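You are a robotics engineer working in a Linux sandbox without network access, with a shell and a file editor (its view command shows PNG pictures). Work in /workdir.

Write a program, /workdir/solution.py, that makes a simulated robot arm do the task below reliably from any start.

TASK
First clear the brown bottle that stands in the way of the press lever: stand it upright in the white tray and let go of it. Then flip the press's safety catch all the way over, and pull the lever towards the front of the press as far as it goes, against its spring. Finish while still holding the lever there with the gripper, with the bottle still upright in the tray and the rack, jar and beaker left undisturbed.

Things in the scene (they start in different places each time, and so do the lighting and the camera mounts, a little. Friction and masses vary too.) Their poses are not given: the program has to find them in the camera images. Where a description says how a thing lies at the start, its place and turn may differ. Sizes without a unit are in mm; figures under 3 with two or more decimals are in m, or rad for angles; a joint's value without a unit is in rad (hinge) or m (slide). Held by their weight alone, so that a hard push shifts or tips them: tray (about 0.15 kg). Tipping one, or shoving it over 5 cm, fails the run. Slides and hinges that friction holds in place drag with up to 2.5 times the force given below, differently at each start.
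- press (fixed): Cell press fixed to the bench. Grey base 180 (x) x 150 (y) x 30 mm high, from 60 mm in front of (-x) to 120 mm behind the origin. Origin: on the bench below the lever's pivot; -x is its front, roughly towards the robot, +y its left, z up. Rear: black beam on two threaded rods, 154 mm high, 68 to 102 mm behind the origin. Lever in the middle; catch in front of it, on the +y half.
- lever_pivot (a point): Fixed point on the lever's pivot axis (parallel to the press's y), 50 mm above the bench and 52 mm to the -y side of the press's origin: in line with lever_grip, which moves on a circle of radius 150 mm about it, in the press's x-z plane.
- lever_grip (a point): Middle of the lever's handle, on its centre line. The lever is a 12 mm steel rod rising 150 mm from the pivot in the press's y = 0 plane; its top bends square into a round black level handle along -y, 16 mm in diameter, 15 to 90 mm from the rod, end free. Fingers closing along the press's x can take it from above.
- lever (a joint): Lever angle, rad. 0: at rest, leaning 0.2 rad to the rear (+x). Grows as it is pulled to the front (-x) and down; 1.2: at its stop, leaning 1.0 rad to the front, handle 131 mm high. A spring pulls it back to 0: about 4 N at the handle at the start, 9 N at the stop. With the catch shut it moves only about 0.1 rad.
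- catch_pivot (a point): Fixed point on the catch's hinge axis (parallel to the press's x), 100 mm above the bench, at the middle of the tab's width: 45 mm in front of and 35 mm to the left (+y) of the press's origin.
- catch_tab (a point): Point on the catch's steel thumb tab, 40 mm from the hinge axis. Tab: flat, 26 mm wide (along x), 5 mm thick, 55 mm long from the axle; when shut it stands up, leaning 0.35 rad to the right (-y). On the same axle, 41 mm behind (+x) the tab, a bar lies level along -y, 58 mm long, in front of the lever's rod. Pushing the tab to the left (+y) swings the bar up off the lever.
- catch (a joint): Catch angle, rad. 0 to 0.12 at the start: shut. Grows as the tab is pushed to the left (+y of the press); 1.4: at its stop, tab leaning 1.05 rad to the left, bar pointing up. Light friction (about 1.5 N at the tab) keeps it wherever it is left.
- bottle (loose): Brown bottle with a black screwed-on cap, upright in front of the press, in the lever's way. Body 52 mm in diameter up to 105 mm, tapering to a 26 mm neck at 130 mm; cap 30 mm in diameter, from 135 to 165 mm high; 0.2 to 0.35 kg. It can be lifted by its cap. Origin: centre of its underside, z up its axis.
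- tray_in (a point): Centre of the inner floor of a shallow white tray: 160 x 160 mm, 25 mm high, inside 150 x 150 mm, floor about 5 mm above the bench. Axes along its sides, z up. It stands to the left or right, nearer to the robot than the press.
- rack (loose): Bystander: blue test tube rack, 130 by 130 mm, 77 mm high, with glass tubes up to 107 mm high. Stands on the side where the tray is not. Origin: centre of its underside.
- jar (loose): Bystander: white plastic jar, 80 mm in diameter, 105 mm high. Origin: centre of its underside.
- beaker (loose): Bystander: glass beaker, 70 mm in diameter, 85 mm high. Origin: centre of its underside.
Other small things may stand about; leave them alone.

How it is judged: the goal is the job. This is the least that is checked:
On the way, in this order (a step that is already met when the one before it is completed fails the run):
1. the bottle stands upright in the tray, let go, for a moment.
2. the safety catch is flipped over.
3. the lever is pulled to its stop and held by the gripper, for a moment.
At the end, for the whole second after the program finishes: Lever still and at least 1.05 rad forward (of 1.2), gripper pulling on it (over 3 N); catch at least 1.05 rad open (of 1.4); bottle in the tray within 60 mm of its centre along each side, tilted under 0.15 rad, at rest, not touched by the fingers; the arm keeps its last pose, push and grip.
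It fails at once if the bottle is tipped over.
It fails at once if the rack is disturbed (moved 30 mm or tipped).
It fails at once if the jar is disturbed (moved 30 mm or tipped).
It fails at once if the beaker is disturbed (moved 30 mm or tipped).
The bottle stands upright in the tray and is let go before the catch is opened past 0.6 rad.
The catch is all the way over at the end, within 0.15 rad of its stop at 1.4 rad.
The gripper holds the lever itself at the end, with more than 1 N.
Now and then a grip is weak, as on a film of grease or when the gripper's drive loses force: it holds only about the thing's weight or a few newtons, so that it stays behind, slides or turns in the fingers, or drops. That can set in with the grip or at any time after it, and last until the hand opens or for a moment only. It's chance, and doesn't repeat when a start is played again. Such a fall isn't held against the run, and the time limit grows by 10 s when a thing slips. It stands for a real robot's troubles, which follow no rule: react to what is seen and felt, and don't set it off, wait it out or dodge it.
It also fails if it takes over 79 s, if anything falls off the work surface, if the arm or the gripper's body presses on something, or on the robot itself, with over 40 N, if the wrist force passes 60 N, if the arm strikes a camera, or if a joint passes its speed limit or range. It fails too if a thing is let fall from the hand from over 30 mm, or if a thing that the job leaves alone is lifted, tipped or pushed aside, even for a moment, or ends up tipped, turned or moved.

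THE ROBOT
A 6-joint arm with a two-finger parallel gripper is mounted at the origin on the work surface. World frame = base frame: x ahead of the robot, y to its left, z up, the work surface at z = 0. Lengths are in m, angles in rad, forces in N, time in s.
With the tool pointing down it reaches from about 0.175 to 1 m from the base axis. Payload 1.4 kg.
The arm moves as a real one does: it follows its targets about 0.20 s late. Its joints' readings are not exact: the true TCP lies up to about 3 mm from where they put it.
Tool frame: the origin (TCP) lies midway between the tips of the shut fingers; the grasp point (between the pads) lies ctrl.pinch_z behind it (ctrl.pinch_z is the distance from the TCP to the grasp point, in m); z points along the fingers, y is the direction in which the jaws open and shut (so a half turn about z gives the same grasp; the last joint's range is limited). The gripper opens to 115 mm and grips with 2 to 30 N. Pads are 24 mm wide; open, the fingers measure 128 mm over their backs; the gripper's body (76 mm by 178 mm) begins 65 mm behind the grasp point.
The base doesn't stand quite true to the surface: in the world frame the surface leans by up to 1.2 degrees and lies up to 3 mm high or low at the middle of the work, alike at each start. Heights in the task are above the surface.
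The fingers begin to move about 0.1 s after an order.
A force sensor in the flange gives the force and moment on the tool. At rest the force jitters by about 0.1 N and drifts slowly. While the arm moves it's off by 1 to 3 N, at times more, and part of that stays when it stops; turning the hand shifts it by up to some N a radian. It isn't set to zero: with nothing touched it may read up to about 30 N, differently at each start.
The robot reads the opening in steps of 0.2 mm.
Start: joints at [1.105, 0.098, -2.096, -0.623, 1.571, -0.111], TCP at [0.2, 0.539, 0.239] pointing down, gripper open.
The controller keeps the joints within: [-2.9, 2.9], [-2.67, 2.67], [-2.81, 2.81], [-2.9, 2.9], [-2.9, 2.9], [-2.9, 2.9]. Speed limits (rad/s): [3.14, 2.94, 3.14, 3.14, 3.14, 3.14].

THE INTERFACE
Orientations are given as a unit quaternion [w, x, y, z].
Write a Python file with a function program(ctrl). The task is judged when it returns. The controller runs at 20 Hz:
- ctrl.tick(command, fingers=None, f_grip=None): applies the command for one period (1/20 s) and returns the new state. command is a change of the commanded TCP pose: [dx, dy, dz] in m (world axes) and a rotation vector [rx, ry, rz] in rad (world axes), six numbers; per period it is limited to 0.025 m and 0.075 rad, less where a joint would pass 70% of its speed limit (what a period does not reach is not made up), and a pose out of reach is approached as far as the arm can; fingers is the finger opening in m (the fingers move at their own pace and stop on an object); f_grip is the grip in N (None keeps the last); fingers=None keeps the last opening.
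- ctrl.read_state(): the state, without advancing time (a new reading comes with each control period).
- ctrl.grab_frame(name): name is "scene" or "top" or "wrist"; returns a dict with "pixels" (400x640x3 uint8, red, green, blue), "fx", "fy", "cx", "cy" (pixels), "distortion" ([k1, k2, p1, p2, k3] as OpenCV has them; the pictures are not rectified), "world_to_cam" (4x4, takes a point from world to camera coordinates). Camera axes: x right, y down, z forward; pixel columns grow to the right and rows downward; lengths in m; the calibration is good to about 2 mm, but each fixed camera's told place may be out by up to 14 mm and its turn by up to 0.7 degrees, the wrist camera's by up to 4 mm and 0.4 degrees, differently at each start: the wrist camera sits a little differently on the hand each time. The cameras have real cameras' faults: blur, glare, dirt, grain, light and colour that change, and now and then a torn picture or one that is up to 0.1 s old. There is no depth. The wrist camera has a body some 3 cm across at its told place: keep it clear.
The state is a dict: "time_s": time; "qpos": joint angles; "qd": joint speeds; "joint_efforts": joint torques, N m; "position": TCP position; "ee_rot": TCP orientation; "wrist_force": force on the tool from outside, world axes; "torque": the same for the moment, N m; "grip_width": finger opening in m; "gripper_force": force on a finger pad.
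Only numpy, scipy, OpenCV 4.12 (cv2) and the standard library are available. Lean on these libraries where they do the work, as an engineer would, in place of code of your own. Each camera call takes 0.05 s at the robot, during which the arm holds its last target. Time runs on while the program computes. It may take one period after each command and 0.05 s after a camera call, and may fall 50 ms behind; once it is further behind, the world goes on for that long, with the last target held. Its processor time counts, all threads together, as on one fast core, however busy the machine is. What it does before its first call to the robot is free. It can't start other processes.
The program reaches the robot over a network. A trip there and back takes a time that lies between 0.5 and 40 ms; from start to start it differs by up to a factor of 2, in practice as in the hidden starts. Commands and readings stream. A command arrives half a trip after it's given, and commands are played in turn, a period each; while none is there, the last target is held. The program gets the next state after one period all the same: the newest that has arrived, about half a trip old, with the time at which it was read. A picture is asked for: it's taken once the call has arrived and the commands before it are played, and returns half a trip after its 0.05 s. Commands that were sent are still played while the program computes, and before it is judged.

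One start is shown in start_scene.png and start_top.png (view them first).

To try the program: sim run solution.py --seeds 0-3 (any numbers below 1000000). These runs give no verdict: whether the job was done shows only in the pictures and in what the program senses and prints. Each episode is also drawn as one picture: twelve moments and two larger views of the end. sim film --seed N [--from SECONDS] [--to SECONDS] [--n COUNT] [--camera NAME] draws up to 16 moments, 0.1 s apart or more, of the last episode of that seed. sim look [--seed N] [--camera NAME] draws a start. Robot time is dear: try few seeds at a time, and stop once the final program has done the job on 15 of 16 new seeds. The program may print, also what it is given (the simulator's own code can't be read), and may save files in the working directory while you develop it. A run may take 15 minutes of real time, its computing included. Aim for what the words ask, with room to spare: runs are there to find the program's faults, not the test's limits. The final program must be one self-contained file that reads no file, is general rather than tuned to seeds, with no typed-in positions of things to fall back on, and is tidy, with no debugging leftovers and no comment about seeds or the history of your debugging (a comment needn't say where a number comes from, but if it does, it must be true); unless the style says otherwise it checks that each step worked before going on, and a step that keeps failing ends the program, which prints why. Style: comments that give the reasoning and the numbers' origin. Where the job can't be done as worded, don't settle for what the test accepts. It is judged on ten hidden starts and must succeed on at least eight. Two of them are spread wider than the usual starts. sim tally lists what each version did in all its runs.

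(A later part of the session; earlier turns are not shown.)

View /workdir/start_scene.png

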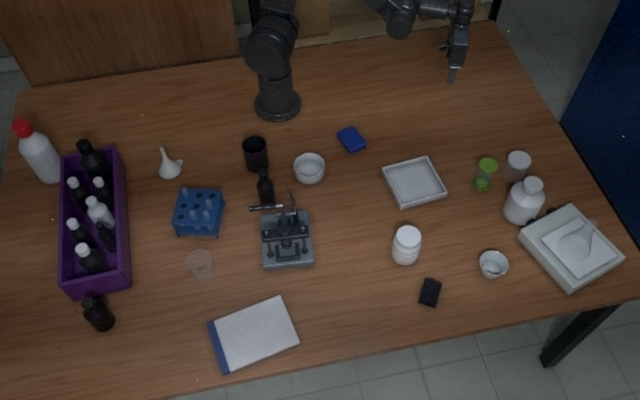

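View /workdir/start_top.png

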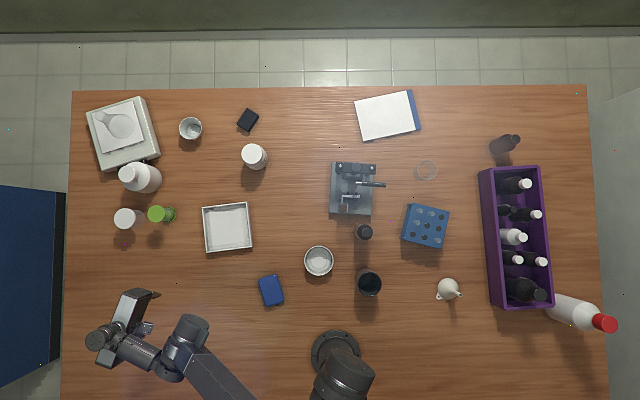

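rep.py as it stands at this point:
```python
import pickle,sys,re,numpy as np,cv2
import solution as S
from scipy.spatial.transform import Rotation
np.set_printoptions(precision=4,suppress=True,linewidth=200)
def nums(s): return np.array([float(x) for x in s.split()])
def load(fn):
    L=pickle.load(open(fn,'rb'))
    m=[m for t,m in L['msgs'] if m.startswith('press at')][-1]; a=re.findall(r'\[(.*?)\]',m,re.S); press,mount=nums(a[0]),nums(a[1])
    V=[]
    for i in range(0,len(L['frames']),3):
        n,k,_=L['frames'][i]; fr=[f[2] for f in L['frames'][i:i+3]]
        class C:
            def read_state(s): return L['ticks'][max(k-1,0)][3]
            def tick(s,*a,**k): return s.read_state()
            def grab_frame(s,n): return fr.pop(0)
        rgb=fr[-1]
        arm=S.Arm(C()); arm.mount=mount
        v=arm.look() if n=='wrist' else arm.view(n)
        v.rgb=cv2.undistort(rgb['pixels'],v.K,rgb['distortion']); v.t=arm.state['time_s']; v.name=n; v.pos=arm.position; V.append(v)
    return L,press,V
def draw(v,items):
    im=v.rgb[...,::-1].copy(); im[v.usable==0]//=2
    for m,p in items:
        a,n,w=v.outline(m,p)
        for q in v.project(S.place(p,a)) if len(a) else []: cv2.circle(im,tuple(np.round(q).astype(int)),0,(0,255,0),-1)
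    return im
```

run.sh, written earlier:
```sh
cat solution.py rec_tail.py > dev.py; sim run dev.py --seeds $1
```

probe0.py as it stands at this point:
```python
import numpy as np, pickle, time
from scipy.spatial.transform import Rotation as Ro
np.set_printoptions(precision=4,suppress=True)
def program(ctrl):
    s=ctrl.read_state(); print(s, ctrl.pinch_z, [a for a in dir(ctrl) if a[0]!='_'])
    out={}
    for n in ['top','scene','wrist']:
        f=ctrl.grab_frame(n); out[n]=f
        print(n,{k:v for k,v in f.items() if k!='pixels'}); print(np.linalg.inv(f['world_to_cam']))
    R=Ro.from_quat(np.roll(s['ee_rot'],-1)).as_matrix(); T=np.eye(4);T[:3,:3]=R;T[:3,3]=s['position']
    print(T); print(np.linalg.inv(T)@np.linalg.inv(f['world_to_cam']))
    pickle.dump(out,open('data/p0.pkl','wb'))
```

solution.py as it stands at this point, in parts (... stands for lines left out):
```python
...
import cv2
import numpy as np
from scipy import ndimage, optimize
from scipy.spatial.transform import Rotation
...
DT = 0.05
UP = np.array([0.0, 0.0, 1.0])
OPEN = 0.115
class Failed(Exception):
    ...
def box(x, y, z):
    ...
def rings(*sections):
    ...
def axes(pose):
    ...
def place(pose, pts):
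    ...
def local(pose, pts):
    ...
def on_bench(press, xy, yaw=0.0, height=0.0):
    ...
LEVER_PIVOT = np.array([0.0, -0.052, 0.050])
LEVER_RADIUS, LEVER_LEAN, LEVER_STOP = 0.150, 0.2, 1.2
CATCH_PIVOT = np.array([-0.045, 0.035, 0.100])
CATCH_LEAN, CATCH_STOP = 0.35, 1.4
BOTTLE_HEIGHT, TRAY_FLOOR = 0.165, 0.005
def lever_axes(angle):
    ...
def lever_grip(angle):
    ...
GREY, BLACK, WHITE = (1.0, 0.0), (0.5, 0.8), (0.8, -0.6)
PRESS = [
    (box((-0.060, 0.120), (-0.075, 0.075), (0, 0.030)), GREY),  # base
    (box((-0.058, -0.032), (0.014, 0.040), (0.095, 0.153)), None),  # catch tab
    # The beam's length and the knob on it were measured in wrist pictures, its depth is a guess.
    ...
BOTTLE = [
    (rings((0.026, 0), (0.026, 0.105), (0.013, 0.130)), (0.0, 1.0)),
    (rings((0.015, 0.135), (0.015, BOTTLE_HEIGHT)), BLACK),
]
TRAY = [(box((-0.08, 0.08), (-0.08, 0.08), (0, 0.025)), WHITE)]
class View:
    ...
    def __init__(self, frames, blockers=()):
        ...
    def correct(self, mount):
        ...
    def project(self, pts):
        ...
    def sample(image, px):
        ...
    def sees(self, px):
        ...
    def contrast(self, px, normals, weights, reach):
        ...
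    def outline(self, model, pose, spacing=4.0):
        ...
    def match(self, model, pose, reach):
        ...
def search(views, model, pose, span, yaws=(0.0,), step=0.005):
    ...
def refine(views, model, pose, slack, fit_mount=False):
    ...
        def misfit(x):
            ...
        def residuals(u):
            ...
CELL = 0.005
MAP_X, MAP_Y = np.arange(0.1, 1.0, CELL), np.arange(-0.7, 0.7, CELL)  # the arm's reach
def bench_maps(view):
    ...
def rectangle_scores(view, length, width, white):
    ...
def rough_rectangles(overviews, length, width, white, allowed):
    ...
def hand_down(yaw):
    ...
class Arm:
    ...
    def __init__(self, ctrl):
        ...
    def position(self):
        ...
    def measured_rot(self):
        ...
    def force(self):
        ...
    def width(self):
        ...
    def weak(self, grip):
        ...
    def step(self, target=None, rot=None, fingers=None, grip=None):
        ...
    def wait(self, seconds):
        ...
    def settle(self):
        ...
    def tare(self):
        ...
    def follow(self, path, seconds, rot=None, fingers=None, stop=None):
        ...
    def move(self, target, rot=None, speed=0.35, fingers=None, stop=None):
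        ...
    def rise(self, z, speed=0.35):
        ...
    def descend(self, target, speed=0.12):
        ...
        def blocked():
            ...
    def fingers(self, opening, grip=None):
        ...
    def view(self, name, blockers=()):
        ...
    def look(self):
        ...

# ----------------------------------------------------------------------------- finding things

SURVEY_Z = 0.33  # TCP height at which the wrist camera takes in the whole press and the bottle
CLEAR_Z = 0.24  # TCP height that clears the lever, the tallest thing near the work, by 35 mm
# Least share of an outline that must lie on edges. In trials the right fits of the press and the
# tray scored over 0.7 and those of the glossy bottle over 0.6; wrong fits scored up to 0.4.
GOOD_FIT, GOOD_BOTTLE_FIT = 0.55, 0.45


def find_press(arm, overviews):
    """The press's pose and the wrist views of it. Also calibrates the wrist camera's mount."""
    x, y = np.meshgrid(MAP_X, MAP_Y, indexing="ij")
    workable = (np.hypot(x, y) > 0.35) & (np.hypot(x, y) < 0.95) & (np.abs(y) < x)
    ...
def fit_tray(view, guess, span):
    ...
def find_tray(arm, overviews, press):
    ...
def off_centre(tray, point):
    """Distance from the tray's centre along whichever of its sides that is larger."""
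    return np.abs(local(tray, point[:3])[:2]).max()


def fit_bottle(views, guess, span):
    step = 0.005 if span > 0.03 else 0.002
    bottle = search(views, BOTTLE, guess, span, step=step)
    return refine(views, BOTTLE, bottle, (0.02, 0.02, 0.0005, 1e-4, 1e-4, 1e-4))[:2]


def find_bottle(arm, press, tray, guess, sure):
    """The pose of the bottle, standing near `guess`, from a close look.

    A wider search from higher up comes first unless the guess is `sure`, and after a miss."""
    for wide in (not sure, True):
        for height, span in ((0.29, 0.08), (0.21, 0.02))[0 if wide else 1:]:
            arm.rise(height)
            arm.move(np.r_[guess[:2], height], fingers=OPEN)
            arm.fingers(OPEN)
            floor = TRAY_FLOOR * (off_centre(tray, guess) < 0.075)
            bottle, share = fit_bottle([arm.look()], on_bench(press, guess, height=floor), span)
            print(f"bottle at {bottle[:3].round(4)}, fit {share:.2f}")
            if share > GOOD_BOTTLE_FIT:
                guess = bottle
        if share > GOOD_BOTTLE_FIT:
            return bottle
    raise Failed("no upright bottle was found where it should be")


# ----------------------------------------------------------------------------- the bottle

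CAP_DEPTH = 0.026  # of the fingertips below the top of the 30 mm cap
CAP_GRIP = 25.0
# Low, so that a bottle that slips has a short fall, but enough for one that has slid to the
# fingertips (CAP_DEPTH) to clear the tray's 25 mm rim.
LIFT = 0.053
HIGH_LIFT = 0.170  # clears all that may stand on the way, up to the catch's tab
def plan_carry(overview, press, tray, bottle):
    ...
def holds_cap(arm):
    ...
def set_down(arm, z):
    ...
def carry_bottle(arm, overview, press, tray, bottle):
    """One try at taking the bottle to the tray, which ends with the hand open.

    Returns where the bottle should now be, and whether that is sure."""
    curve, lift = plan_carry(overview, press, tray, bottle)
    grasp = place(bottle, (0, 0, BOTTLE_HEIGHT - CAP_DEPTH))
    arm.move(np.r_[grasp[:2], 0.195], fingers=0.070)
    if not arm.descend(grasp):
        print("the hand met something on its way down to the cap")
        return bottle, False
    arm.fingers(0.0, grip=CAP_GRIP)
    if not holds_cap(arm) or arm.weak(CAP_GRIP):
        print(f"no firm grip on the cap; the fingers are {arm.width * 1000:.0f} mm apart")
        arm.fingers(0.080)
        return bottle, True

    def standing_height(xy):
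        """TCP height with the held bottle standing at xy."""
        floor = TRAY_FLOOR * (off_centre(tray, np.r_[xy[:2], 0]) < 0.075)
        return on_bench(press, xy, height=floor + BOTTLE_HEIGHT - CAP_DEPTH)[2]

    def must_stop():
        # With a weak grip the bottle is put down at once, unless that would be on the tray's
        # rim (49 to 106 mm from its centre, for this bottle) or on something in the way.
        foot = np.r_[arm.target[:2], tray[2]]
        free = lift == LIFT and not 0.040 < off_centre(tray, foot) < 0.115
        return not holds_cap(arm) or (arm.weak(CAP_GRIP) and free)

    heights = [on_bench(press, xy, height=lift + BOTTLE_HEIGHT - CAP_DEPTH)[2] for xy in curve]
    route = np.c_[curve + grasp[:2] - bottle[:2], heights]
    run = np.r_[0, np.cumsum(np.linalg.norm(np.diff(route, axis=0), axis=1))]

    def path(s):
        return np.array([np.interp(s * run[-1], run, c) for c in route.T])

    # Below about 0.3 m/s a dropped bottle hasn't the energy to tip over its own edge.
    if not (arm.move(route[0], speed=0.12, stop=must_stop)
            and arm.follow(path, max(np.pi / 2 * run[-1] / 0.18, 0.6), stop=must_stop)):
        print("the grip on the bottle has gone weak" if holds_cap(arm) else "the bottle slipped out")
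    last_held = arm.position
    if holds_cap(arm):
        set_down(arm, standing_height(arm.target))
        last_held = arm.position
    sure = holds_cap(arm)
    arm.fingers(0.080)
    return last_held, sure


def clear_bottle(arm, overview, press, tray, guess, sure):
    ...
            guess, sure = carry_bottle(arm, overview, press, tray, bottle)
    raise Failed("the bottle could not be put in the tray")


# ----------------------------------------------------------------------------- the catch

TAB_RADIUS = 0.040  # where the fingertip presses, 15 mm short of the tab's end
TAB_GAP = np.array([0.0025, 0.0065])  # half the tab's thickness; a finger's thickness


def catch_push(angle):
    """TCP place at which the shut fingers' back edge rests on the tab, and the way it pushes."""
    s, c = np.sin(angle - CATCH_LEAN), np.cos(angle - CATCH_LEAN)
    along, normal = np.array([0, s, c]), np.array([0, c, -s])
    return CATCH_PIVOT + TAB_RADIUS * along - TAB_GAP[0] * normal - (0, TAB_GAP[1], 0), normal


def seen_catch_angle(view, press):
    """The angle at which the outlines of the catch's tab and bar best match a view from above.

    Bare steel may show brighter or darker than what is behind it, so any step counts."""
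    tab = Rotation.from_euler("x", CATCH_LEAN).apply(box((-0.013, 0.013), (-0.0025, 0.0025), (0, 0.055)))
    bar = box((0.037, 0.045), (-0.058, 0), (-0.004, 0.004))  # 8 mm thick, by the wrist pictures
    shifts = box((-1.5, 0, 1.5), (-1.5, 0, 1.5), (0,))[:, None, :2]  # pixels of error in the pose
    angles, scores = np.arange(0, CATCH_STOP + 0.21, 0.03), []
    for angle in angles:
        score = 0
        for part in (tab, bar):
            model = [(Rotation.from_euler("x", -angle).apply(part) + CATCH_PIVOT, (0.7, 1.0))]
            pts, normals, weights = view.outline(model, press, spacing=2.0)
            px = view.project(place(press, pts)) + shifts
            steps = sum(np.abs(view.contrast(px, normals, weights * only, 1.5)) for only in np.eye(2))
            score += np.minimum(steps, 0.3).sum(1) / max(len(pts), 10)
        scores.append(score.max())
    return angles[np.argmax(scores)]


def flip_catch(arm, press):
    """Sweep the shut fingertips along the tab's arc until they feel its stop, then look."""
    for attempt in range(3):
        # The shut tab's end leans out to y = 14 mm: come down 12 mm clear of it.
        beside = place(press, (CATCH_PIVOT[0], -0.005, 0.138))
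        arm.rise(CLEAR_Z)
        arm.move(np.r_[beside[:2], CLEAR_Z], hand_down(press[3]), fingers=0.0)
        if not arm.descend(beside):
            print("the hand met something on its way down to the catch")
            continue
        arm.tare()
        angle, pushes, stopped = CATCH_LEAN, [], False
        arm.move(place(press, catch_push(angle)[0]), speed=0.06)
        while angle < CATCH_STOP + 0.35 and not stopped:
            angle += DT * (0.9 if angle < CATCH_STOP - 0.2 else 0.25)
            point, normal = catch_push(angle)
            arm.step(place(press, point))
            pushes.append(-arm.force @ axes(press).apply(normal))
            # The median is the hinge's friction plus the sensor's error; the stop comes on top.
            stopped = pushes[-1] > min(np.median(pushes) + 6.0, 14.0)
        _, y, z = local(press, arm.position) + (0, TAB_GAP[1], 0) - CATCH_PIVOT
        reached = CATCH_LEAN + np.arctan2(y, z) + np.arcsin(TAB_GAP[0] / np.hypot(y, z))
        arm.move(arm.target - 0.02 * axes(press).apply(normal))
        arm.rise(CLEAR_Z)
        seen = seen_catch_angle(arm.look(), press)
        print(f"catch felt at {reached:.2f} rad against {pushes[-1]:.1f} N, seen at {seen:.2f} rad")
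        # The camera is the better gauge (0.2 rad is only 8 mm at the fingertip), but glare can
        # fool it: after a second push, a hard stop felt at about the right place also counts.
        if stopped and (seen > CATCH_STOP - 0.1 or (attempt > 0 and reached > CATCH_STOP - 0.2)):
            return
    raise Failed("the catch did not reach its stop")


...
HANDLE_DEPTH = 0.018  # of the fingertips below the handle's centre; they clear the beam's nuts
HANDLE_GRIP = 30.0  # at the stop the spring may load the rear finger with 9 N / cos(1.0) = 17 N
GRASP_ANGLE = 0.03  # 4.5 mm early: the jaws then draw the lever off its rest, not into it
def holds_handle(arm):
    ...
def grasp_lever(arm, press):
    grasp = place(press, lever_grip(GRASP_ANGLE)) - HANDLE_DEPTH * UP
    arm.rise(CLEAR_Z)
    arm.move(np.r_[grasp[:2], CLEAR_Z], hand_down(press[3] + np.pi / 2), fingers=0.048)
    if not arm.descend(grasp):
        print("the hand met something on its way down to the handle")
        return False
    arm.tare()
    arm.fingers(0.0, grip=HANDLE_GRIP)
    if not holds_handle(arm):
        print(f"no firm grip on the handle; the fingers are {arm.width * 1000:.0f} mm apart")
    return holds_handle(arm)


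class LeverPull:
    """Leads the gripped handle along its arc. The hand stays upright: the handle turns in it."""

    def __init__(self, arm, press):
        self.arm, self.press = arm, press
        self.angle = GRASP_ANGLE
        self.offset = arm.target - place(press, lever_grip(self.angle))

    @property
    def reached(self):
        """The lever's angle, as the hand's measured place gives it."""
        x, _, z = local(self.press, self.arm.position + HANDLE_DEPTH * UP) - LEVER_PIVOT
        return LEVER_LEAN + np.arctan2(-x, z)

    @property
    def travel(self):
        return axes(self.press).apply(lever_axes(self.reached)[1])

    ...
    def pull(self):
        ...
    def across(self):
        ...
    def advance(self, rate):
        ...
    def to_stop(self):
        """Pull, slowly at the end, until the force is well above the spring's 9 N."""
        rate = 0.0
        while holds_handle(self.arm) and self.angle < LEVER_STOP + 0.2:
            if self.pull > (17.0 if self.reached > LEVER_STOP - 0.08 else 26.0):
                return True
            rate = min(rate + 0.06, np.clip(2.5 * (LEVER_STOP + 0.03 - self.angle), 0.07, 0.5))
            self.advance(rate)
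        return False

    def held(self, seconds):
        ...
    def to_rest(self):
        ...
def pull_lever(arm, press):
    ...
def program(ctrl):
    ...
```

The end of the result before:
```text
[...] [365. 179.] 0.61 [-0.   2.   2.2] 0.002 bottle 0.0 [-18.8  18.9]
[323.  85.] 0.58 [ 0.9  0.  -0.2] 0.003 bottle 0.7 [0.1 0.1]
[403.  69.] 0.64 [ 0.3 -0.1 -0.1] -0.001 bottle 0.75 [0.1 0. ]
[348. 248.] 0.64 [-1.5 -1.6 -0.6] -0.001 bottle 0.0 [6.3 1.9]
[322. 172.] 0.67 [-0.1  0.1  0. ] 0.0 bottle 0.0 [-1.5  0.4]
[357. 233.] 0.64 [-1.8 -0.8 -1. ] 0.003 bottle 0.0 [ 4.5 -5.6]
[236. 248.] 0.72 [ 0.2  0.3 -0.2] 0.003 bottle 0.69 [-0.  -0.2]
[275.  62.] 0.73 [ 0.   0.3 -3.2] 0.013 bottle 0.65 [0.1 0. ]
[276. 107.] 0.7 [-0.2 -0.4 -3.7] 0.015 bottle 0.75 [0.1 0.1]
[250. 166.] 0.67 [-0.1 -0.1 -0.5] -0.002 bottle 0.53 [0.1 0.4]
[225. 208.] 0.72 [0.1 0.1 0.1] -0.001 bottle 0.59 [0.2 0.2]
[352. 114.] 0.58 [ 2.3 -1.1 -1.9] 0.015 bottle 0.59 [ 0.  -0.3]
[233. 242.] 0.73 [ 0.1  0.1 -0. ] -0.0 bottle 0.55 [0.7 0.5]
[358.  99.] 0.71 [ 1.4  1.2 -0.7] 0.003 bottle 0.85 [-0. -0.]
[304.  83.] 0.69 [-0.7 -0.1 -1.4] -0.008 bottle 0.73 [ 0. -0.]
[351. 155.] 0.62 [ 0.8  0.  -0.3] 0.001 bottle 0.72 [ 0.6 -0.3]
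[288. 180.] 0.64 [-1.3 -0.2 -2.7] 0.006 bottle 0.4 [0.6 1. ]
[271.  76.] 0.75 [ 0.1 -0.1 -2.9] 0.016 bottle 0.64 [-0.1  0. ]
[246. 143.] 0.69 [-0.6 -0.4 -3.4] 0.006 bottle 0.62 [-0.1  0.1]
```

```bash
cd /workdir; cat > ed6.py <<'E'
exec(open('ed.py').read().split("rep('''")[0])
between('def find_bottle(','# ----------------------------------------------------------------------------- the bottle','''def find_bottle(arm, press, tray, guess, sure):
    """The pose of the bottle, standing near `guess`.

    A close look will do if the guess is `sure`. Wider searches from higher up follow: from
    above, then from either side, in case glare or dirt covers the middle of the picture."""
    looks = [(0.21, 0.02, (0, 0, 0))] if sure else []  # TCP height, search span, offset of hand
    looks += [(0.28, 0.08, (0, 0, 0)), (0.25, 0.06, (-0.05, 0.10, 0)), (0.25, 0.06, (-0.05, -0.10, 0))]
    guess = on_bench(press, guess, height=floor_height(tray, guess))
    for height, span, offset in looks:
        arm.rise(height)
        arm.move(np.r_[guess[:2], height] + arm.rot.apply(offset), fingers=OPEN)
        arm.fingers(OPEN)
        bottle, share = fit_bottle([arm.look()], guess, span)
        print(f"bottle at {bottle[:3].round(4)}, fit {share:.2f}")
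        if share > GOOD_BOTTLE_FIT:
            return on_bench(press, bottle, height=floor_height(tray, bottle))
    raise Failed("no upright bottle was found where it should be")


''')
rep('''    return np.abs(local(tray, point[:3])[:2]).max()
''','''    return np.abs(local(tray, np.r_[point[:2], tray[2]])[:2]).max()


def floor_height(tray, point):
    """Height above the bench of what a thing at this point stands on."""
    return TRAY_FLOOR if off_centre(tray, point) < 0.075 else 0.0
''')
between('    def standing_height(xy)','    def must_stop','')
rep('''        foot = np.r_[arm.target[:2], tray[2]]
''','')
rep("off_centre(tray, foot)","off_centre(tray, arm.target)")
rep('''    last_held = arm.position
    if holds_cap(arm):
        set_down(arm, standing_height(arm.target))
        last_held = arm.position
    sure = holds_cap(arm)
''','''    if holds_cap(arm):
        standing = floor_height(tray, arm.target) + BOTTLE_HEIGHT - CAP_DEPTH
        set_down(arm, on_bench(press, arm.target, height=standing)[2])
    last_held, sure = arm.position, holds_cap(arm)
''')
rep("GOOD_BOTTLE_FIT = 0.55, 0.45","GOOD_BOTTLE_FIT = 0.5, 0.5")
rep("GOOD_FIT, GOOD_BOTTLE_FIT = 0.5, 0.5","GOOD_FIT = 0.5")
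s=s.replace("GOOD_BOTTLE_FIT","GOOD_FIT")
open('solution.py','w').write(s)
E
python3 ed6.py; sed -n '270,620p' solution.py; awk 'length>100' solution.py
```

```text
        in_a, in_b = np.abs(a) < length / 2, np.abs(b) < width / 2
        sides = []
        for beyond, band in ((a - length / 2, in_b), (-a - length / 2, in_b),
                             (b - width / 2, in_a), (-b - width / 2, in_a)):
            kernel = band * (np.abs(beyond) < 0.02) * -np.tanh(beyond / CELL)
            sides.append(cv2.filter2D(plain, -1, kernel / kernel[kernel > 0].sum()))
        inside = cv2.filter2D(fill, -1, (in_a & in_b) / np.sum(in_a & in_b))
        scores.append(np.min(sides, 0) + np.mean(sides, 0) + inside)
    return np.max(scores, 0), yaws[np.argmax(scores, 0)]


def rough_rectangles(overviews, length, width, white, allowed):
    """Yield the three likeliest places of a rectangle, by the votes of the fixed cameras."""
    maps = [rectangle_scores(view, length, width, white) for view in overviews]
    # Each camera's calibration may put it 30 mm off, so their peaks need only be that near.
    votes = sum(ndimage.maximum_filter(score, 9) + 0.1 * score for score, _ in maps)
    votes[~allowed] = -np.inf
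    for _ in range(3):
        i, j = np.unravel_index(votes.argmax(), votes.shape)
        near = np.hypot(MAP_X[:, None] - MAP_X[i], MAP_Y - MAP_Y[j])
        score, yaws = max(maps, key=lambda m: m[0][near < 0.04].max())
        i, j = np.unravel_index(np.where(near < 0.04, score, -np.inf).argmax(), score.shape)
        yield np.array([MAP_X[i], MAP_Y[j], 0, yaws[i, j], 0, 0])
        votes[near < 0.08] = -np.inf


# ----------------------------------------------------------------------------- arm

def hand_down(yaw):
    """Fingers down, with the camera's side of the hand towards `yaw`; the jaws open across it."""
    return Rotation.from_euler("xz", (np.pi, yaw))


class Arm:
    """Keeps track of the commanded pose, since the controller only takes changes of it."""

    def __init__(self, ctrl):
        self.ctrl = ctrl
        self.state = ctrl.read_state()
        self.target, self.rot = self.position.copy(), self.measured_rot
        self.zero = np.zeros(3)
        self.mount = np.zeros(6)

    @property
    def position(self):
        return np.asarray(self.state["position"])

    @property
    def measured_rot(self):
        return Rotation.from_quat(np.roll(self.state["ee_rot"], -1))

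    @property
    def force(self):
        return self.state["wrist_force"] - self.zero

    @property
    def width(self):
        return self.state["grip_width"]

    def weak(self, grip):
        """Whether the pads press with clearly less than the ordered grip."""
        return self.state["gripper_force"] < 0.65 * grip

    def step(self, target=None, rot=None, fingers=None, grip=None):
        target = self.target if target is None else np.array(target, float)
        rot = self.rot if rot is None else rot
        command = np.r_[target - self.target, (rot * self.rot.inv()).as_rotvec()]
        self.state = self.ctrl.tick(command, fingers=fingers, f_grip=grip)
        self.target, self.rot = target, rot

    def wait(self, seconds):
        for _ in range(round(seconds / DT)):
            self.step()

    def settle(self):
        """Wait out the arm's 0.2 s lag, until it stands still."""
        self.wait(0.25)
        for _ in range(12):
            if np.abs(self.state["qd"]).max() < 0.01:
                break
            self.step()

    def tare(self):
        readings = []
        for _ in range(4):
            self.step()
            readings.append(self.state["wrist_force"])
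        self.zero = np.mean(readings, axis=0)

    def follow(self, path, seconds, rot=None, fingers=None, stop=None):
        """Run path(0..1) with a smooth start and end. Returns False if stop() cut it short."""
        start = self.rot
        swing = np.zeros(3) if rot is None else (rot * start.inv()).as_rotvec()
        count = max(int(np.ceil(seconds / DT)), 4)
        for s in (1 - np.cos(np.pi * np.arange(1, count + 1) / count)) / 2:
            self.step(path(s), Rotation.from_rotvec(s * swing) * start, fingers)
            if stop is not None and stop():
                return False
        return True

    def move(self, target, rot=None, speed=0.35, fingers=None, stop=None):
        """A straight move with the given peak speed, within the controller's limits per period."""
        start = self.target
        distance = np.linalg.norm(target - start)
        angle = 0.0 if rot is None else (rot * self.rot.inv()).magnitude()
        seconds = max(np.pi / 2 * max(distance / speed, angle / 1.3), 2 * np.sqrt(distance))
        return self.follow(lambda s: start + s * (target - start), seconds, rot, fingers, stop)

    def rise(self, z, speed=0.35):
        if self.target[2] < z:
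            self.move(np.r_[self.target[:2], z], speed=speed)

    def descend(self, target, speed=0.12):
        """Go down to a place that should be free. If the hand meets something, go back up."""
        self.settle()
        self.tare()
        if np.linalg.norm(self.position - self.target) > 0.003:
            self.target = self.position.copy()  # the controller has cut some command short
        start = self.target

        def blocked():
            return np.linalg.norm(self.force) > 8.0  # the reading is off by 3 N or so in motion

        if self.move(target, speed=speed, stop=blocked):
            self.settle()
            if not blocked():
                return True
        self.step(self.target + np.clip(self.position - self.target, -0.014, 0.014))
        self.move(start)
        return False

    def fingers(self, opening, grip=None):
        """Order an opening and wait until the fingers have reached it or stopped on something."""
        if abs(self.width - opening) < 0.002:
            return
        self.step(fingers=opening, grip=grip)
        self.wait(0.2)
        still = 0
        for _ in range(50):
            before = self.width
            self.step()
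            still = still + 1 if abs(self.width - before) < 0.0003 else 0
            if still >= 3:
                break

    def view(self, name, blockers=()):
        return View([self.ctrl.grab_frame(name) for _ in range(3)], blockers)

    def look(self):
        """A wrist view with the fingers masked out, taken once the arm is at rest."""
        self.settle()
        blockers = []
        for side in (-1, 1):
            y = side * self.width / 2
            finger = np.vstack([box((-0.013, 0.013), (y - side * 0.001, y + side * 0.009), (-0.04, 0.001)),
                                box((-0.014, 0.016), (y, y + side * 0.018), (-0.085,))])
            blockers.append(self.measured_rot.apply(finger) + self.position)
        view = self.view("wrist", blockers)
        view.correct(self.mount)
        return view


# ----------------------------------------------------------------------------- finding things

SURVEY_Z = 0.33  # TCP height at which the wrist camera takes in the whole press and the bottle
CLEAR_Z = 0.24  # TCP height that clears the lever, the tallest thing near the work, by 35 mm
# Least share of an outline that must lie on edges. In trials the right fits of the press and the
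# tray scored over 0.7 and those of the glossy bottle over 0.6; wrong fits scored up to 0.4.
GOOD_FIT = 0.5


def find_press(arm, overviews):
    """The press's pose and the wrist views of it. Also calibrates the wrist camera's mount."""
    x, y = np.meshgrid(MAP_X, MAP_Y, indexing="ij")
    workable = (np.hypot(x, y) > 0.35) & (np.hypot(x, y) < 0.95) & (np.abs(y) < x)
    for press in rough_rectangles(overviews, 0.180, 0.150, False, workable):
        press[:3] = place(press, (-0.030, 0, 0))  # from the base's centre to the origin
        views = []
        for spot, yaw in (((0.0, 0.0), np.pi / 2), ((-0.035, -0.03), 0.0)):
            arm.move(place(press, (*spot, SURVEY_Z)), hand_down(press[3] + yaw))
            views.append(arm.look())
            if len(views) == 1:
                press = search(views, PRESS, press, 0.045, np.arange(-0.2, 0.21, 0.05))
        press = search(views, PRESS, press, 0.01, (-0.04, -0.02, 0, 0.02, 0.04), step=0.0025)
        press, share, mount = refine(views, PRESS, press, (0.02, 0.02, 0.003, 0.2, 0.008, 0.008), True)
        print(f"press at {press.round(4)}, fit {share:.2f}, camera mount {mount.round(4)}")
        if share > GOOD_FIT:
            arm.mount = mount
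            return press, views
    raise Failed("the press was not found")


def fit_tray(view, guess, span):
    tray = search([view], TRAY, guess, span, np.arange(-0.15, 0.16, 0.05))
    return refine([view], TRAY, tray, (0.02, 0.02, 0.001, 0.2, 1e-4, 1e-4))[:2]


def find_tray(arm, overviews, press):
    """The tray's pose, with its origin on the bench."""
    x, y = np.meshgrid(MAP_X, MAP_Y, indexing="ij")
    nearer = (x < press[0] + 0.120) & (np.hypot(x, y) > 0.2) & (np.hypot(x, y) < 0.85)
    for rough in rough_rectangles(overviews, 0.160, 0.160, True, nearer):
        arm.move(np.r_[rough[:2], SURVEY_Z] - arm.rot.apply((0.02, 0, 0)))
        tray, share = fit_tray(arm.look(), on_bench(press, rough, rough[3]), 0.045)
        print(f"tray at {tray[:4].round(4)}, fit {share:.2f}")
        if share > GOOD_FIT:
            return tray
    raise Failed("the tray was not found")


def off_centre(tray, point):
    """Distance from the tray's centre along whichever of its sides that is larger."""
    return np.abs(local(tray, np.r_[point[:2], tray[2]])[:2]).max()


def floor_height(tray, point):
    """Height above the bench of what a thing at this point stands on."""
    return TRAY_FLOOR if off_centre(tray, point) < 0.075 else 0.0


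def fit_bottle(views, guess, span):
    step = 0.005 if span > 0.03 else 0.002
    bottle = search(views, BOTTLE, guess, span, step=step)
    return refine(views, BOTTLE, bottle, (0.02, 0.02, 0.0005, 1e-4, 1e-4, 1e-4))[:2]


def find_bottle(arm, press, tray, guess, sure):
    """The pose of the bottle, standing near `guess`.

    A close look will do if the guess is `sure`. Wider searches from higher up follow: from
    above, then from either side, in case glare or dirt covers the middle of the picture."""
    looks = [(0.21, 0.02, (0, 0, 0))] if sure else []  # TCP height, search span, offset of hand
    looks += [(0.28, 0.08, (0, 0, 0)), (0.25, 0.06, (-0.05, 0.10, 0)), (0.25, 0.06, (-0.05, -0.10, 0))]
    guess = on_bench(press, guess, height=floor_height(tray, guess))
    for height, span, offset in looks:
        arm.rise(height)
        arm.move(np.r_[guess[:2], height] + arm.rot.apply(offset), fingers=OPEN)
        arm.fingers(OPEN)
        bottle, share = fit_bottle([arm.look()], guess, span)
        print(f"bottle at {bottle[:3].round(4)}, fit {share:.2f}")
        if share > GOOD_FIT:
            return on_bench(press, bottle, height=floor_height(tray, bottle))
    raise Failed("no upright bottle was found where it should be")


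# ----------------------------------------------------------------------------- the bottle

CAP_DEPTH = 0.026  # of the fingertips below the top of the 30 mm cap
CAP_GRIP = 25.0
# Low, so that a bottle that slips has a short fall, but enough for one that has slid to the
# fingertips (CAP_DEPTH) to clear the tray's 25 mm rim.
LIFT = 0.053
HIGH_LIFT = 0.170  # clears all that may stand on the way, up to the catch's tab


def plan_carry(overview, press, tray, bottle):
    """A curve of xy points from the bottle to the tray's centre, and how high to lift for it."""
    seen = refine([overview], TRAY, search([overview], TRAY, tray, 0.04),
                  (0.02, 0.02, 1e-4, 0.05, 1e-4, 1e-4))[0]
    error = seen[:2] - tray[:2]  # of the fixed camera, against the wrist camera
    red = cv2.GaussianBlur(bench_maps(overview)[0], (0, 0), 1.0)
    cells = box(MAP_X - error[0], MAP_Y - error[1], (0,))
    taken = (red < 0.65).ravel()
    taken &= np.abs(local(tray, cells)[:, :2]).max(1) > 0.105
    taken &= np.linalg.norm(cells[:, :2] - bottle[:2], axis=1) > 0.055
    base = np.abs(local(press, cells)[:, :2] - (0.030, 0)) - (0.090, 0.075)
    taken = (taken & (base.max(1) > 0.02)) | (base.max(1) < 0)
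    room = ndimage.distance_transform_edt(~taken.reshape(red.shape)) * CELL

    start, end = bottle[:2], tray[:2]
    across = np.array([[0, -1], [1, 0]]) @ (end - start) / np.linalg.norm(end - start)
    s = np.linspace(0, 1, 40)[:, None]
    options = []
    for along, aside, _ in box((0.1, 0.3, 0.5, 0.7), np.arange(-0.16, 0.161, 0.02), (0,)):
        bend = start + along * (end - start) + aside * across
        curve = (1 - s) ** 2 * start + 2 * s * (1 - s) * bend + s ** 2 * end
        index = (curve + error - (MAP_X[0], MAP_Y[0])) / CELL
        gaps = ndimage.map_coordinates(room, index.T, order=1, mode="nearest")
        length = np.linalg.norm(np.diff(curve, axis=0), axis=1).sum()
        options.append((length + np.clip(0.065 - gaps, 0, None).sum() * 0.5, gaps.min(), curve))
    roomy = [option for option in options if option[1] > 0.038]  # the bottle's radius + 12 mm
    if not roomy:
        return start + s * (end - start), HIGH_LIFT
    return min(roomy, key=lambda option: option[0])[2], LIFT


def holds_cap(arm):
    return 0.025 < arm.width < 0.034


def set_down(arm, z):
    """Lower the bottle until something takes its weight; z is the TCP height expected then.

    It may have slid in the fingers, so the whole last stretch is slow: the arm, about 6 N/mm
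    stiff and 0.2 s late, presses with some 20 N before it stops."""
    if arm.target[2] > z + LIFT + 0.01:
        arm.move(np.r_[arm.target[:2], z + LIFT], speed=0.15)
    arm.settle()
    arm.tare()
    while holds_cap(arm) and arm.force[2] < 4.5 and arm.target[2] > z - 0.012:  # weight: < 3.5 N
        arm.step(arm.target - 0.018 * DT * UP)
    arm.step(np.r_[arm.target[:2], arm.position[2]])
    arm.settle()


def carry_bottle(arm, overview, press, tray, bottle):
    """One try at taking the bottle to the tray, which ends with the hand open.

    Returns where the bottle should now be, and whether that is sure."""
    curve, lift = plan_carry(overview, press, tray, bottle)
    grasp = place(bottle, (0, 0, BOTTLE_HEIGHT - CAP_DEPTH))
    arm.move(np.r_[grasp[:2], 0.195], fingers=0.070)
    if not arm.descend(grasp):
        print("the hand met something on its way down to the cap")
        return bottle, False
    arm.fingers(0.0, grip=CAP_GRIP)
    if not holds_cap(arm) or arm.weak(CAP_GRIP):
        print(f"no firm grip on the cap; the fingers are {arm.width * 1000:.0f} mm apart")
        arm.fingers(0.080)
        return bottle, True

    def must_stop():
        # With a weak grip the bottle is put down at once, unless that would be on the tray's
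        # rim (49 to 106 mm from its centre, for this bottle) or on something in the way.
        free = lift == LIFT and not 0.040 < off_centre(tray, arm.target) < 0.115
        return not holds_cap(arm) or (arm.weak(CAP_GRIP) and free)

    heights = [on_bench(press, xy, height=lift + BOTTLE_HEIGHT - CAP_DEPTH)[2] for xy in curve]
    route = np.c_[curve + grasp[:2] - bottle[:2], heights]
    run = np.r_[0, np.cumsum(np.linalg.norm(np.diff(route, axis=0), axis=1))]

    def path(s):
        return np.array([np.interp(s * run[-1], run, c) for c in route.T])

    # Below about 0.3 m/s a dropped bottle hasn't the energy to tip over its own edge.
    if not (arm.move(route[0], speed=0.12, stop=must_stop)
            and arm.follow(path, max(np.pi / 2 * run[-1] / 0.18, 0.6), stop=must_stop)):
        print("the grip on the bottle has gone weak" if holds_cap(arm) else "the bottle slipped out")
    if holds_cap(arm):
        standing = floor_height(tray, arm.target) + BOTTLE_HEIGHT - CAP_DEPTH
        set_down(arm, on_bench(press, arm.target, height=standing)[2])
    last_held, sure = arm.position, holds_cap(arm)
    arm.fingers(0.080)
    return last_held, sure


def clear_bottle(arm, overview, press, tray, guess, sure):
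    for tries_left in range(4, -1, -1):
        bottle = find_bottle(arm, press, tray, guess, sure)
        if off_centre(tray, bottle) < 0.045:  # at 49 mm it would touch the tray's wall
            print("the bottle stands in the tray")
            finger = np.vstack([box((-0.013, 0.013), (y - side * 0.001, y + side * 0.009), (-0.04, 0.001)),
        press, share, mount = refine(views, PRESS, press, (0.02, 0.02, 0.003, 0.2, 0.008, 0.008), True)
    looks += [(0.28, 0.08, (0, 0, 0)), (0.25, 0.06, (-0.05, 0.10, 0)), (0.25, 0.06, (-0.05, -0.10, 0))]
        print("the grip on the bottle has gone weak" if holds_cap(arm) else "the bottle slipped out")
    tab = Rotation.from_euler("x", CATCH_LEAN).apply(box((-0.013, 0.013), (-0.0025, 0.0025), (0, 0.055)))
            steps = sum(np.abs(view.contrast(px, normals, weights * only, 1.5)) for only in np.eye(2))
            if not (holds_handle(self.arm) and self.pull > 6.0 and self.reached > LEVER_STOP - 0.08):
```

```bash
cd /workdir; cat > t11.py <<'E'
from rep import *
f=pickle.load(open('data/p0.pkl','rb'))['top']; ims=[]
for fn in open('looks.txt').read().split():
    f['pixels']=cv2.imread(fn)[...,::-1].copy(); v=S.View([f]*3)
    red=cv2.GaussianBlur(S.bench_maps(v)[0],(0,0),1.0)
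    im=np.zeros(red.shape+(3,),np.uint8); im[red<.85]=(255,100,0); im[red<.78]=(0,200,0); im[red<.65]=255
    ims.append(cv2.resize(im[::-1,::-1][25:145,50:230],None,fx=2,fy=2,interpolation=0))
cv2.imwrite('m.png',np.vstack([np.hstack(ims[i:i+4]) for i in range(0,24,4)]))
E
python3 t11.py
```

View /workdir/m.png

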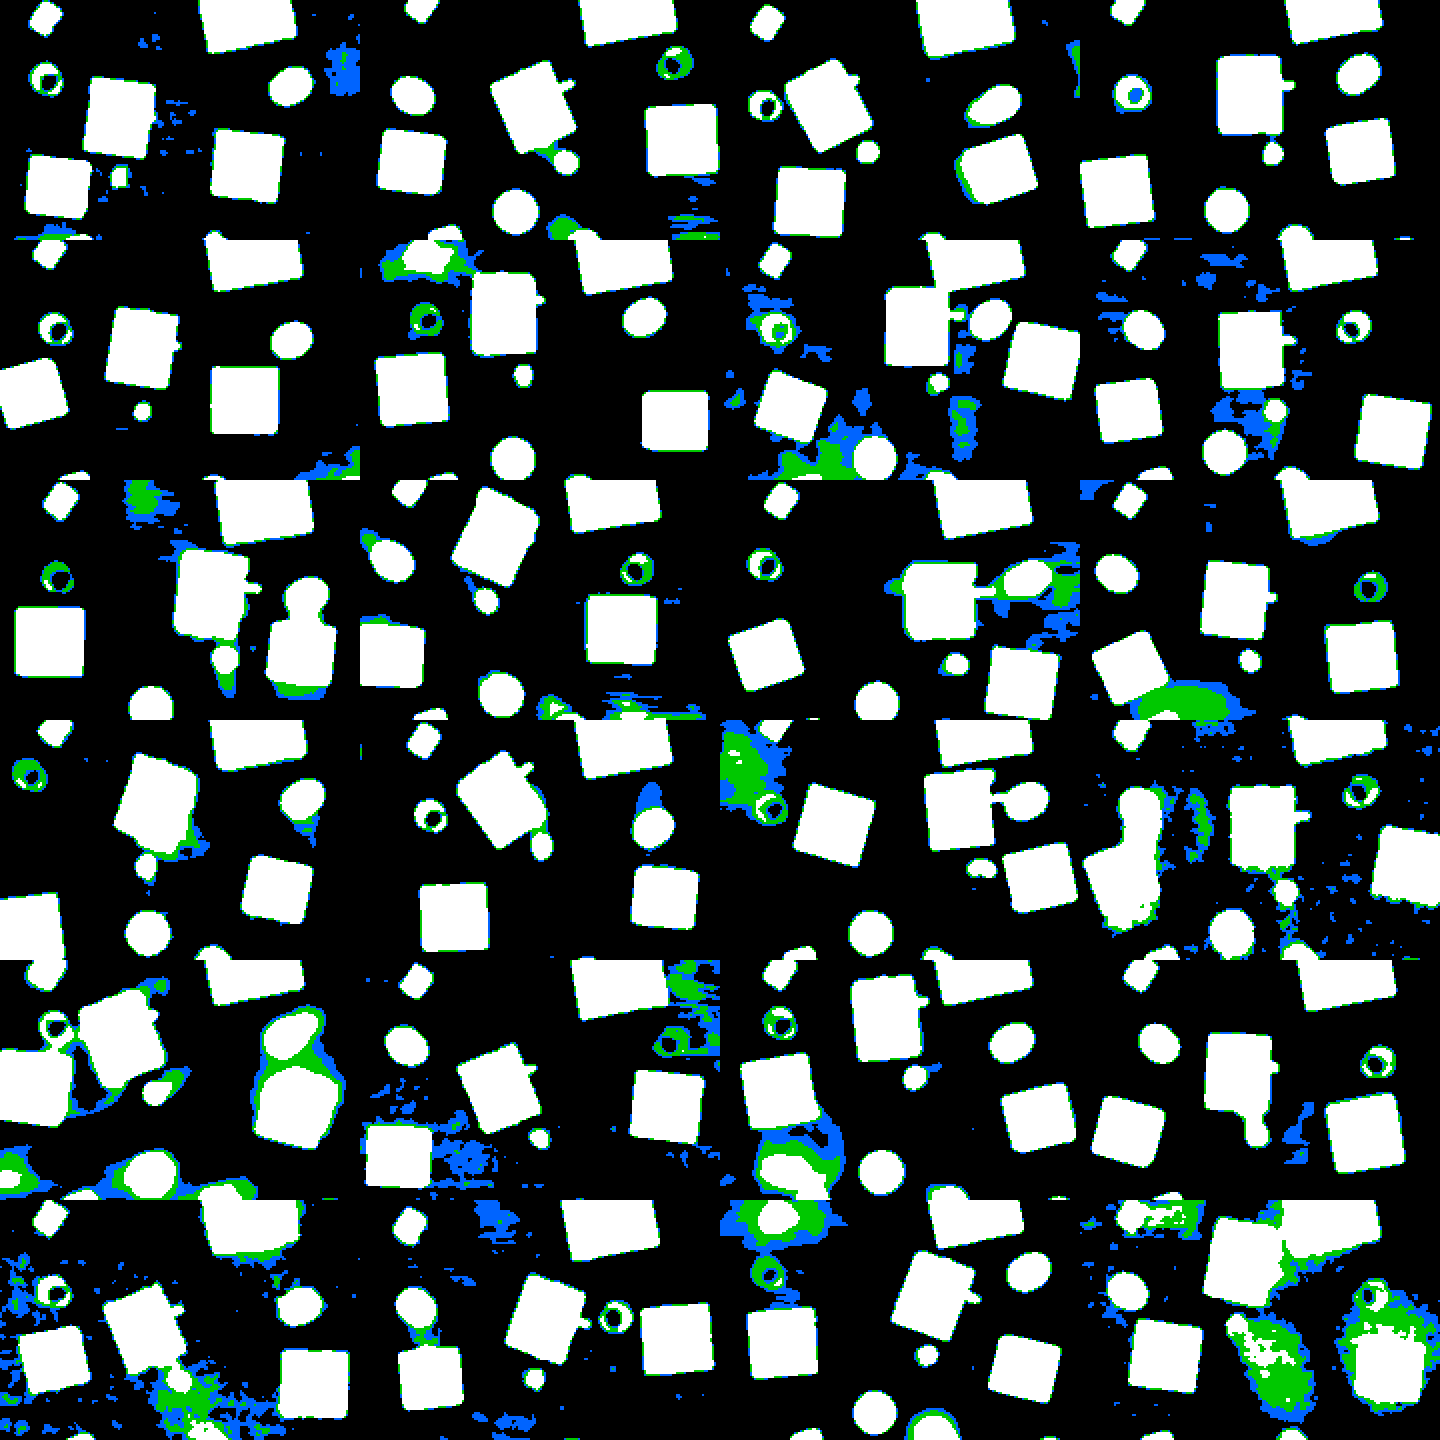

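```bash
cd /workdir; cat > ed7.py <<'E'
exec(open('ed.py').read().split("rep('''")[0])
between('def plan_carry(','def holds_cap','''def free_room(overview, press, tray, bottle):
    """Two maps of the distance to what isn't bare bench, and their offset from the world frame.

    In the top camera's pictures solid things have a `red` under 0.65. The glass beaker only
    gets under 0.78, as do some patches of glare, so it is in the second map alone."""
    seen = refine([overview], TRAY, search([overview], TRAY, tray, 0.04),
                  (0.02, 0.02, 1e-4, 0.05, 1e-4, 1e-4))[0]
    error = seen[:2] - tray[:2]  # of the fixed camera, against the wrist camera
    red = cv2.GaussianBlur(bench_maps(overview)[0], (0, 0), 1.0)
    cells = box(MAP_X - error[0], MAP_Y - error[1], (0,))
    off_base = (np.abs(local(press, cells)[:, :2] - (0.030, 0)) - (0.090, 0.075)).max(1)
    # The press, tray and bottle are known better than the picture shows them: cut them out of it.
    unknown = ((off_base > 0.02) & (np.abs(local(tray, cells)[:, :2]).max(1) > 0.105)
               & (np.linalg.norm(cells[:, :2] - bottle[:2], axis=1) > 0.055))
    taken = [(unknown & (red.ravel() < limit)) | (off_base < 0) for limit in (0.65, 0.78)]
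    return [ndimage.distance_transform_edt(~t.reshape(red.shape)) * CELL for t in taken], error


def plan_carry(overview, press, tray, bottle):
    """A curve of xy points from the bottle to the tray's centre, and how high to lift for it."""
    rooms, error = free_room(overview, press, tray, bottle)
    start, end = bottle[:2], tray[:2]
    across = np.array([[0, -1], [1, 0]]) @ (end - start) / np.linalg.norm(end - start)
    s = np.linspace(0, 1, 40)[:, None]
    options = []
    for along, aside, _ in box((0.1, 0.3, 0.5, 0.7), np.arange(-0.16, 0.161, 0.02), (0,)):
        bend = start + along * (end - start) + aside * across
        curve = (1 - s) ** 2 * start + 2 * s * (1 - s) * bend + s ** 2 * end
        index = (curve + error - (MAP_X[0], MAP_Y[0])).T / CELL
        solid, faint = (ndimage.map_coordinates(m, index, order=1, mode="nearest") for m in rooms)
        if solid.min() > 0.038:  # the bottle's radius and 12 mm to spare; 39 mm is preferred
            length = np.linalg.norm(np.diff(curve, axis=0), axis=1).sum()
            crowding = np.clip(0.065 - solid, 0, None).sum() + np.clip(0.065 - faint, 0, None).sum()
            options.append((length + 0.3 * crowding, curve))
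    if not options:
        return start + s * (end - start), HIGH_LIFT
    return min(options, key=lambda option: option[0])[1], LIFT


''')
rep("# the bottle's radius and 12 mm to spare; 39 mm is preferred","# the bottle's radius and 12 mm to spare; more is preferred")
rep('''        if abs(self.width - opening) < 0.002:
            return
        self.step(fingers=opening, grip=grip)
''','''        self.step(fingers=opening, grip=grip)
        if abs(self.width - opening) < 0.002:
            return
''')
rep('''            finger = np.vstack([box((-0.013, 0.013), (y - side * 0.001, y + side * 0.009), (-0.04, 0.001)),
                                box((-0.014, 0.016), (y, y + side * 0.018), (-0.085,))])
            blockers.append(self.measured_rot.apply(finger) + self.position)
''','''            pad = box((-0.013, 0.013), (y - side * 0.001, y + side * 0.009), (-0.040, 0.001))
            root = box((-0.014, 0.016), (y, y + side * 0.018), (-0.085,))
            blockers.append(self.measured_rot.apply(np.vstack([pad, root])) + self.position)
''')
rep('''        press, share, mount = refine(views, PRESS, press, (0.02, 0.02, 0.003, 0.2, 0.008, 0.008), True)
''','''        slack = (0.02, 0.02, 0.003, 0.2, 0.008, 0.008)  # the bench: up to 3 mm and 0.02 rad off
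        press, share, mount = refine(views, PRESS, press, slack, fit_mount=True)
''')
rep('''        views = []
        for spot''','''        views = []  # a quarter turn apart, each with the camera above the lever
        for spot''')
rep('''    looks += [(0.28, 0.08, (0, 0, 0)), (0.25, 0.06, (-0.05, 0.10, 0)), (0.25, 0.06, (-0.05, -0.10, 0))]
''','''    looks += [(0.28, 0.08, (0, 0, 0))] + [(0.25, 0.06, (-0.05, y, 0)) for y in (0.10, -0.10)]
''')
rep('''print("the grip on the bottle has gone weak" if holds_cap(arm) else "the bottle slipped out")''','''print("the grip on the bottle went weak" if holds_cap(arm) else "the bottle slipped out")''')
rep('''    tab = Rotation.from_euler("x", CATCH_LEAN).apply(box((-0.013, 0.013), (-0.0025, 0.0025), (0, 0.055)))
''','''    tab = box((-0.013, 0.013), (-0.0025, 0.0025), (0, 0.055))
    tab = Rotation.from_euler("x", CATCH_LEAN).apply(tab)
''')
rep("# 8 mm thick, by the wrist pictures","# taken to be 8 mm thick")
rep("steps = sum(np.abs(view.contrast(px, normals, weights * only, 1.5)) for only in np.eye(2))","steps = sum(np.abs(view.contrast(px, normals, weights * one, 1.5)) for one in np.eye(2))")
rep('''            if not (holds_handle(self.arm) and self.pull > 6.0 and self.reached > LEVER_STOP - 0.08):
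''','''            if not (holds_handle(self.arm) and self.pull > 6.0 and self.near_stop):
''')
rep("(17.0 if self.reached > LEVER_STOP - 0.08 else 26.0):","(17.0 if self.near_stop else 26.0):  # the latter: blocked on the way")
rep('''    @property
    def travel(self):''','''    @property
    def near_stop(self):
        return self.reached > LEVER_STOP - 0.08  # 12 mm at the handle, well over the pose's error

    @property
    def travel(self):''')
rep('''    def rise(self, z, speed=0.35):
        if self.target[2] < z:
            self.move(np.r_[self.target[:2], z], speed=speed)

    def descend(self, target, speed=0.12):''','''    def rise(self, z):
        if self.target[2] < z:
            self.move(np.r_[self.target[:2], z])

    def descend(self, target):''')
rep("if self.move(target, speed=speed, stop=blocked):","if self.move(target, speed=0.12, stop=blocked):")
between('def fit_tray(','def find_tray','')
rep('''        tray, share = fit_tray(arm.look(), on_bench(press, rough, rough[3]), 0.045)
''','''        views = [arm.look()]
        tray = on_bench(press, rough, rough[3])
        tray = search(views, TRAY, tray, 0.045, np.arange(-0.15, 0.16, 0.05))
        tray, share, _ = refine(views, TRAY, tray, (0.02, 0.02, 0.001, 0.2, 1e-4, 1e-4))
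''')
rep("TAB_GAP = np.array([0.0025, 0.0065])  # half the tab's thickness; a finger's thickness","TAB_HALF, FINGER = 0.0025, 0.0065  # half the tab's thickness; a finger's, (128 - 115) / 2 mm")
s=s.replace("TAB_GAP[0]","TAB_HALF").replace("TAB_GAP[1]","FINGER")
rep("the arm, about 6 N/mm\n    stiff and 0.2 s late, presses with some 20 N before it stops.","the arm, 0.2 s late\n    and measured to be about 6 N/mm stiff, presses with some 20 N before it stops.")
open('solution.py','w').write(s)
E
python3 ed7.py; awk 'length>100' solution.py; sed -i 's/S.find_rectangle(v,\(.*\))$/X/' t7.py; sh run.sh 200-203
```

```text
seed 200: ran (47.37 s, 1.16 s of it while the program computed)
  peaks (forces smoothed over 0.04 s; joint_speed as a share of its limit): {'wrist_N': 24.47, 'joint_speed': 0.44}
  printed:
      7.7 press at [ 0.6913  0.0494 -0.0005 -0.0132  0.0048 -0.0056], fit 0.80, camera mount [-0.0012  0.0005  0.0004  0.0008 -0.0026 -0.0005]
     11.1 tray at [ 0.4218 -0.3737 -0.0033 -0.1226], fit 1.00
     13.8 bottle at [ 0.5693  0.0177 -0.0013], fit 0.67
     27.0 bottle at [ 0.421  -0.3731  0.0009], fit 0.76
     27.0 the bottle stands in the tray
     36.1 catch felt at 1.30 rad against 8.8 N, seen at 1.38 rad
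     46.0 lever at 1.22 rad, pulled with 20.0 N, gripped with 30 N
     46.0 done: holding the lever at its stop
    data/r_5187386439.pkl
seed 201: ran (47.02 s, 1.2 s of it while the program computed)
  peaks (forces smoothed over 0.04 s; joint_speed as a share of its limit): {'wrist_N': 30.11, 'joint_speed': 0.43}
  printed:
      7.8 press at [ 0.6228 -0.0232 -0.0012  0.1824  0.002  -0.0078], fit 0.80, camera mount [-0.0003  0.001   0.0008 -0.0006  0.0008  0.0002]
     11.1 tray at [ 0.4025  0.3314 -0.0014  0.0244], fit 1.00
     13.7 bottle at [ 0.5108 -0.0801 -0.0022], fit 0.77
     26.8 bottle at [0.4019 0.3323 0.0028], fit 0.75
     26.8 the bottle stands in the tray
     35.8 catch felt at 1.30 rad against 9.3 N, seen at 1.41 rad
     45.7 lever at 1.21 rad, pulled with 22.1 N, gripped with 30 N
     45.7 done: holding the lever at its stop
    data/r_5188334858.pkl
seed 202: ran (46.03 s, 1.17 s of it while the program computed)
  peaks (forces smoothed over 0.04 s; joint_speed as a share of its limit): {'wrist_N': 32.5, 'joint_speed': 0.44}
  printed:
      7.6 press at [ 0.5774  0.0318 -0.0005  0.2522  0.0041 -0.0091], fit 0.82, camera mount [-0.0008  0.0028  0.0009 -0.0023 -0.0002 -0.0001]
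     10.7 tray at [ 0.3834 -0.3749 -0.0032  0.1397], fit 1.00
     13.1 bottle at [ 0.465  -0.0354 -0.0018], fit 0.68
     25.8 bottle at [ 0.3824 -0.3737  0.001 ], fit 0.79
     25.8 the bottle stands in the tray
     35.0 catch felt at 1.33 rad against 12.4 N, seen at 1.41 rad
     44.7 lever at 1.21 rad, pulled with 23.3 N, gripped with 29 N
     44.7 done: holding the lever at its stop
    data/r_5185965833.pkl
seed 203: ran (53.4 s, 1.19 s of it while the program computed)
  peaks (forces smoothed over 0.04 s; joint_speed as a share of its limit): {'wrist_N': 27.98, 'joint_speed': 0.43}
  printed:
      7.4 press at [ 0.6366  0.0857 -0.0042  0.3427  0.0039 -0.004 ], fit 0.77, camera mount [ 0.0003  0.0012  0.0022 -0.0013  0.0002 -0.0003]
     10.3 tray at [ 0.5655  0.3815 -0.0025 -0.1909], fit 1.00
     12.7 bottle at [ 0.5251  0.0228 -0.0049], fit 0.74
     16.1 the grip on the bottle went weak
     19.6 bottle at [ 0.5249  0.0246 -0.0049], fit 0.67
     33.1 bottle at [0.5573 0.3743 0.0017], fit 0.31
     34.4 bottle at [0.565  0.3813 0.0017], fit 0.65
     34.4 the bottle stands in the tray
     42.3 catch felt at 1.23 rad against 11.4 N, seen at 1.38 rad
     52.1 lever at 1.21 rad, pulled with 21.7 N, gripped with 30 N
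     52.1 done: holding the lever at its stop
    data/r_5196239085.pkl
seed 200 drawn, picture: /workdir/pics/film_19_200.png
seed 201 drawn, picture: /workdir/pics/film_19_201.png
seed 202 drawn, picture: /workdir/pics/film_19_202.png
seed 203 drawn, picture: /workdir/pics/film_19_203.png
4 run
```

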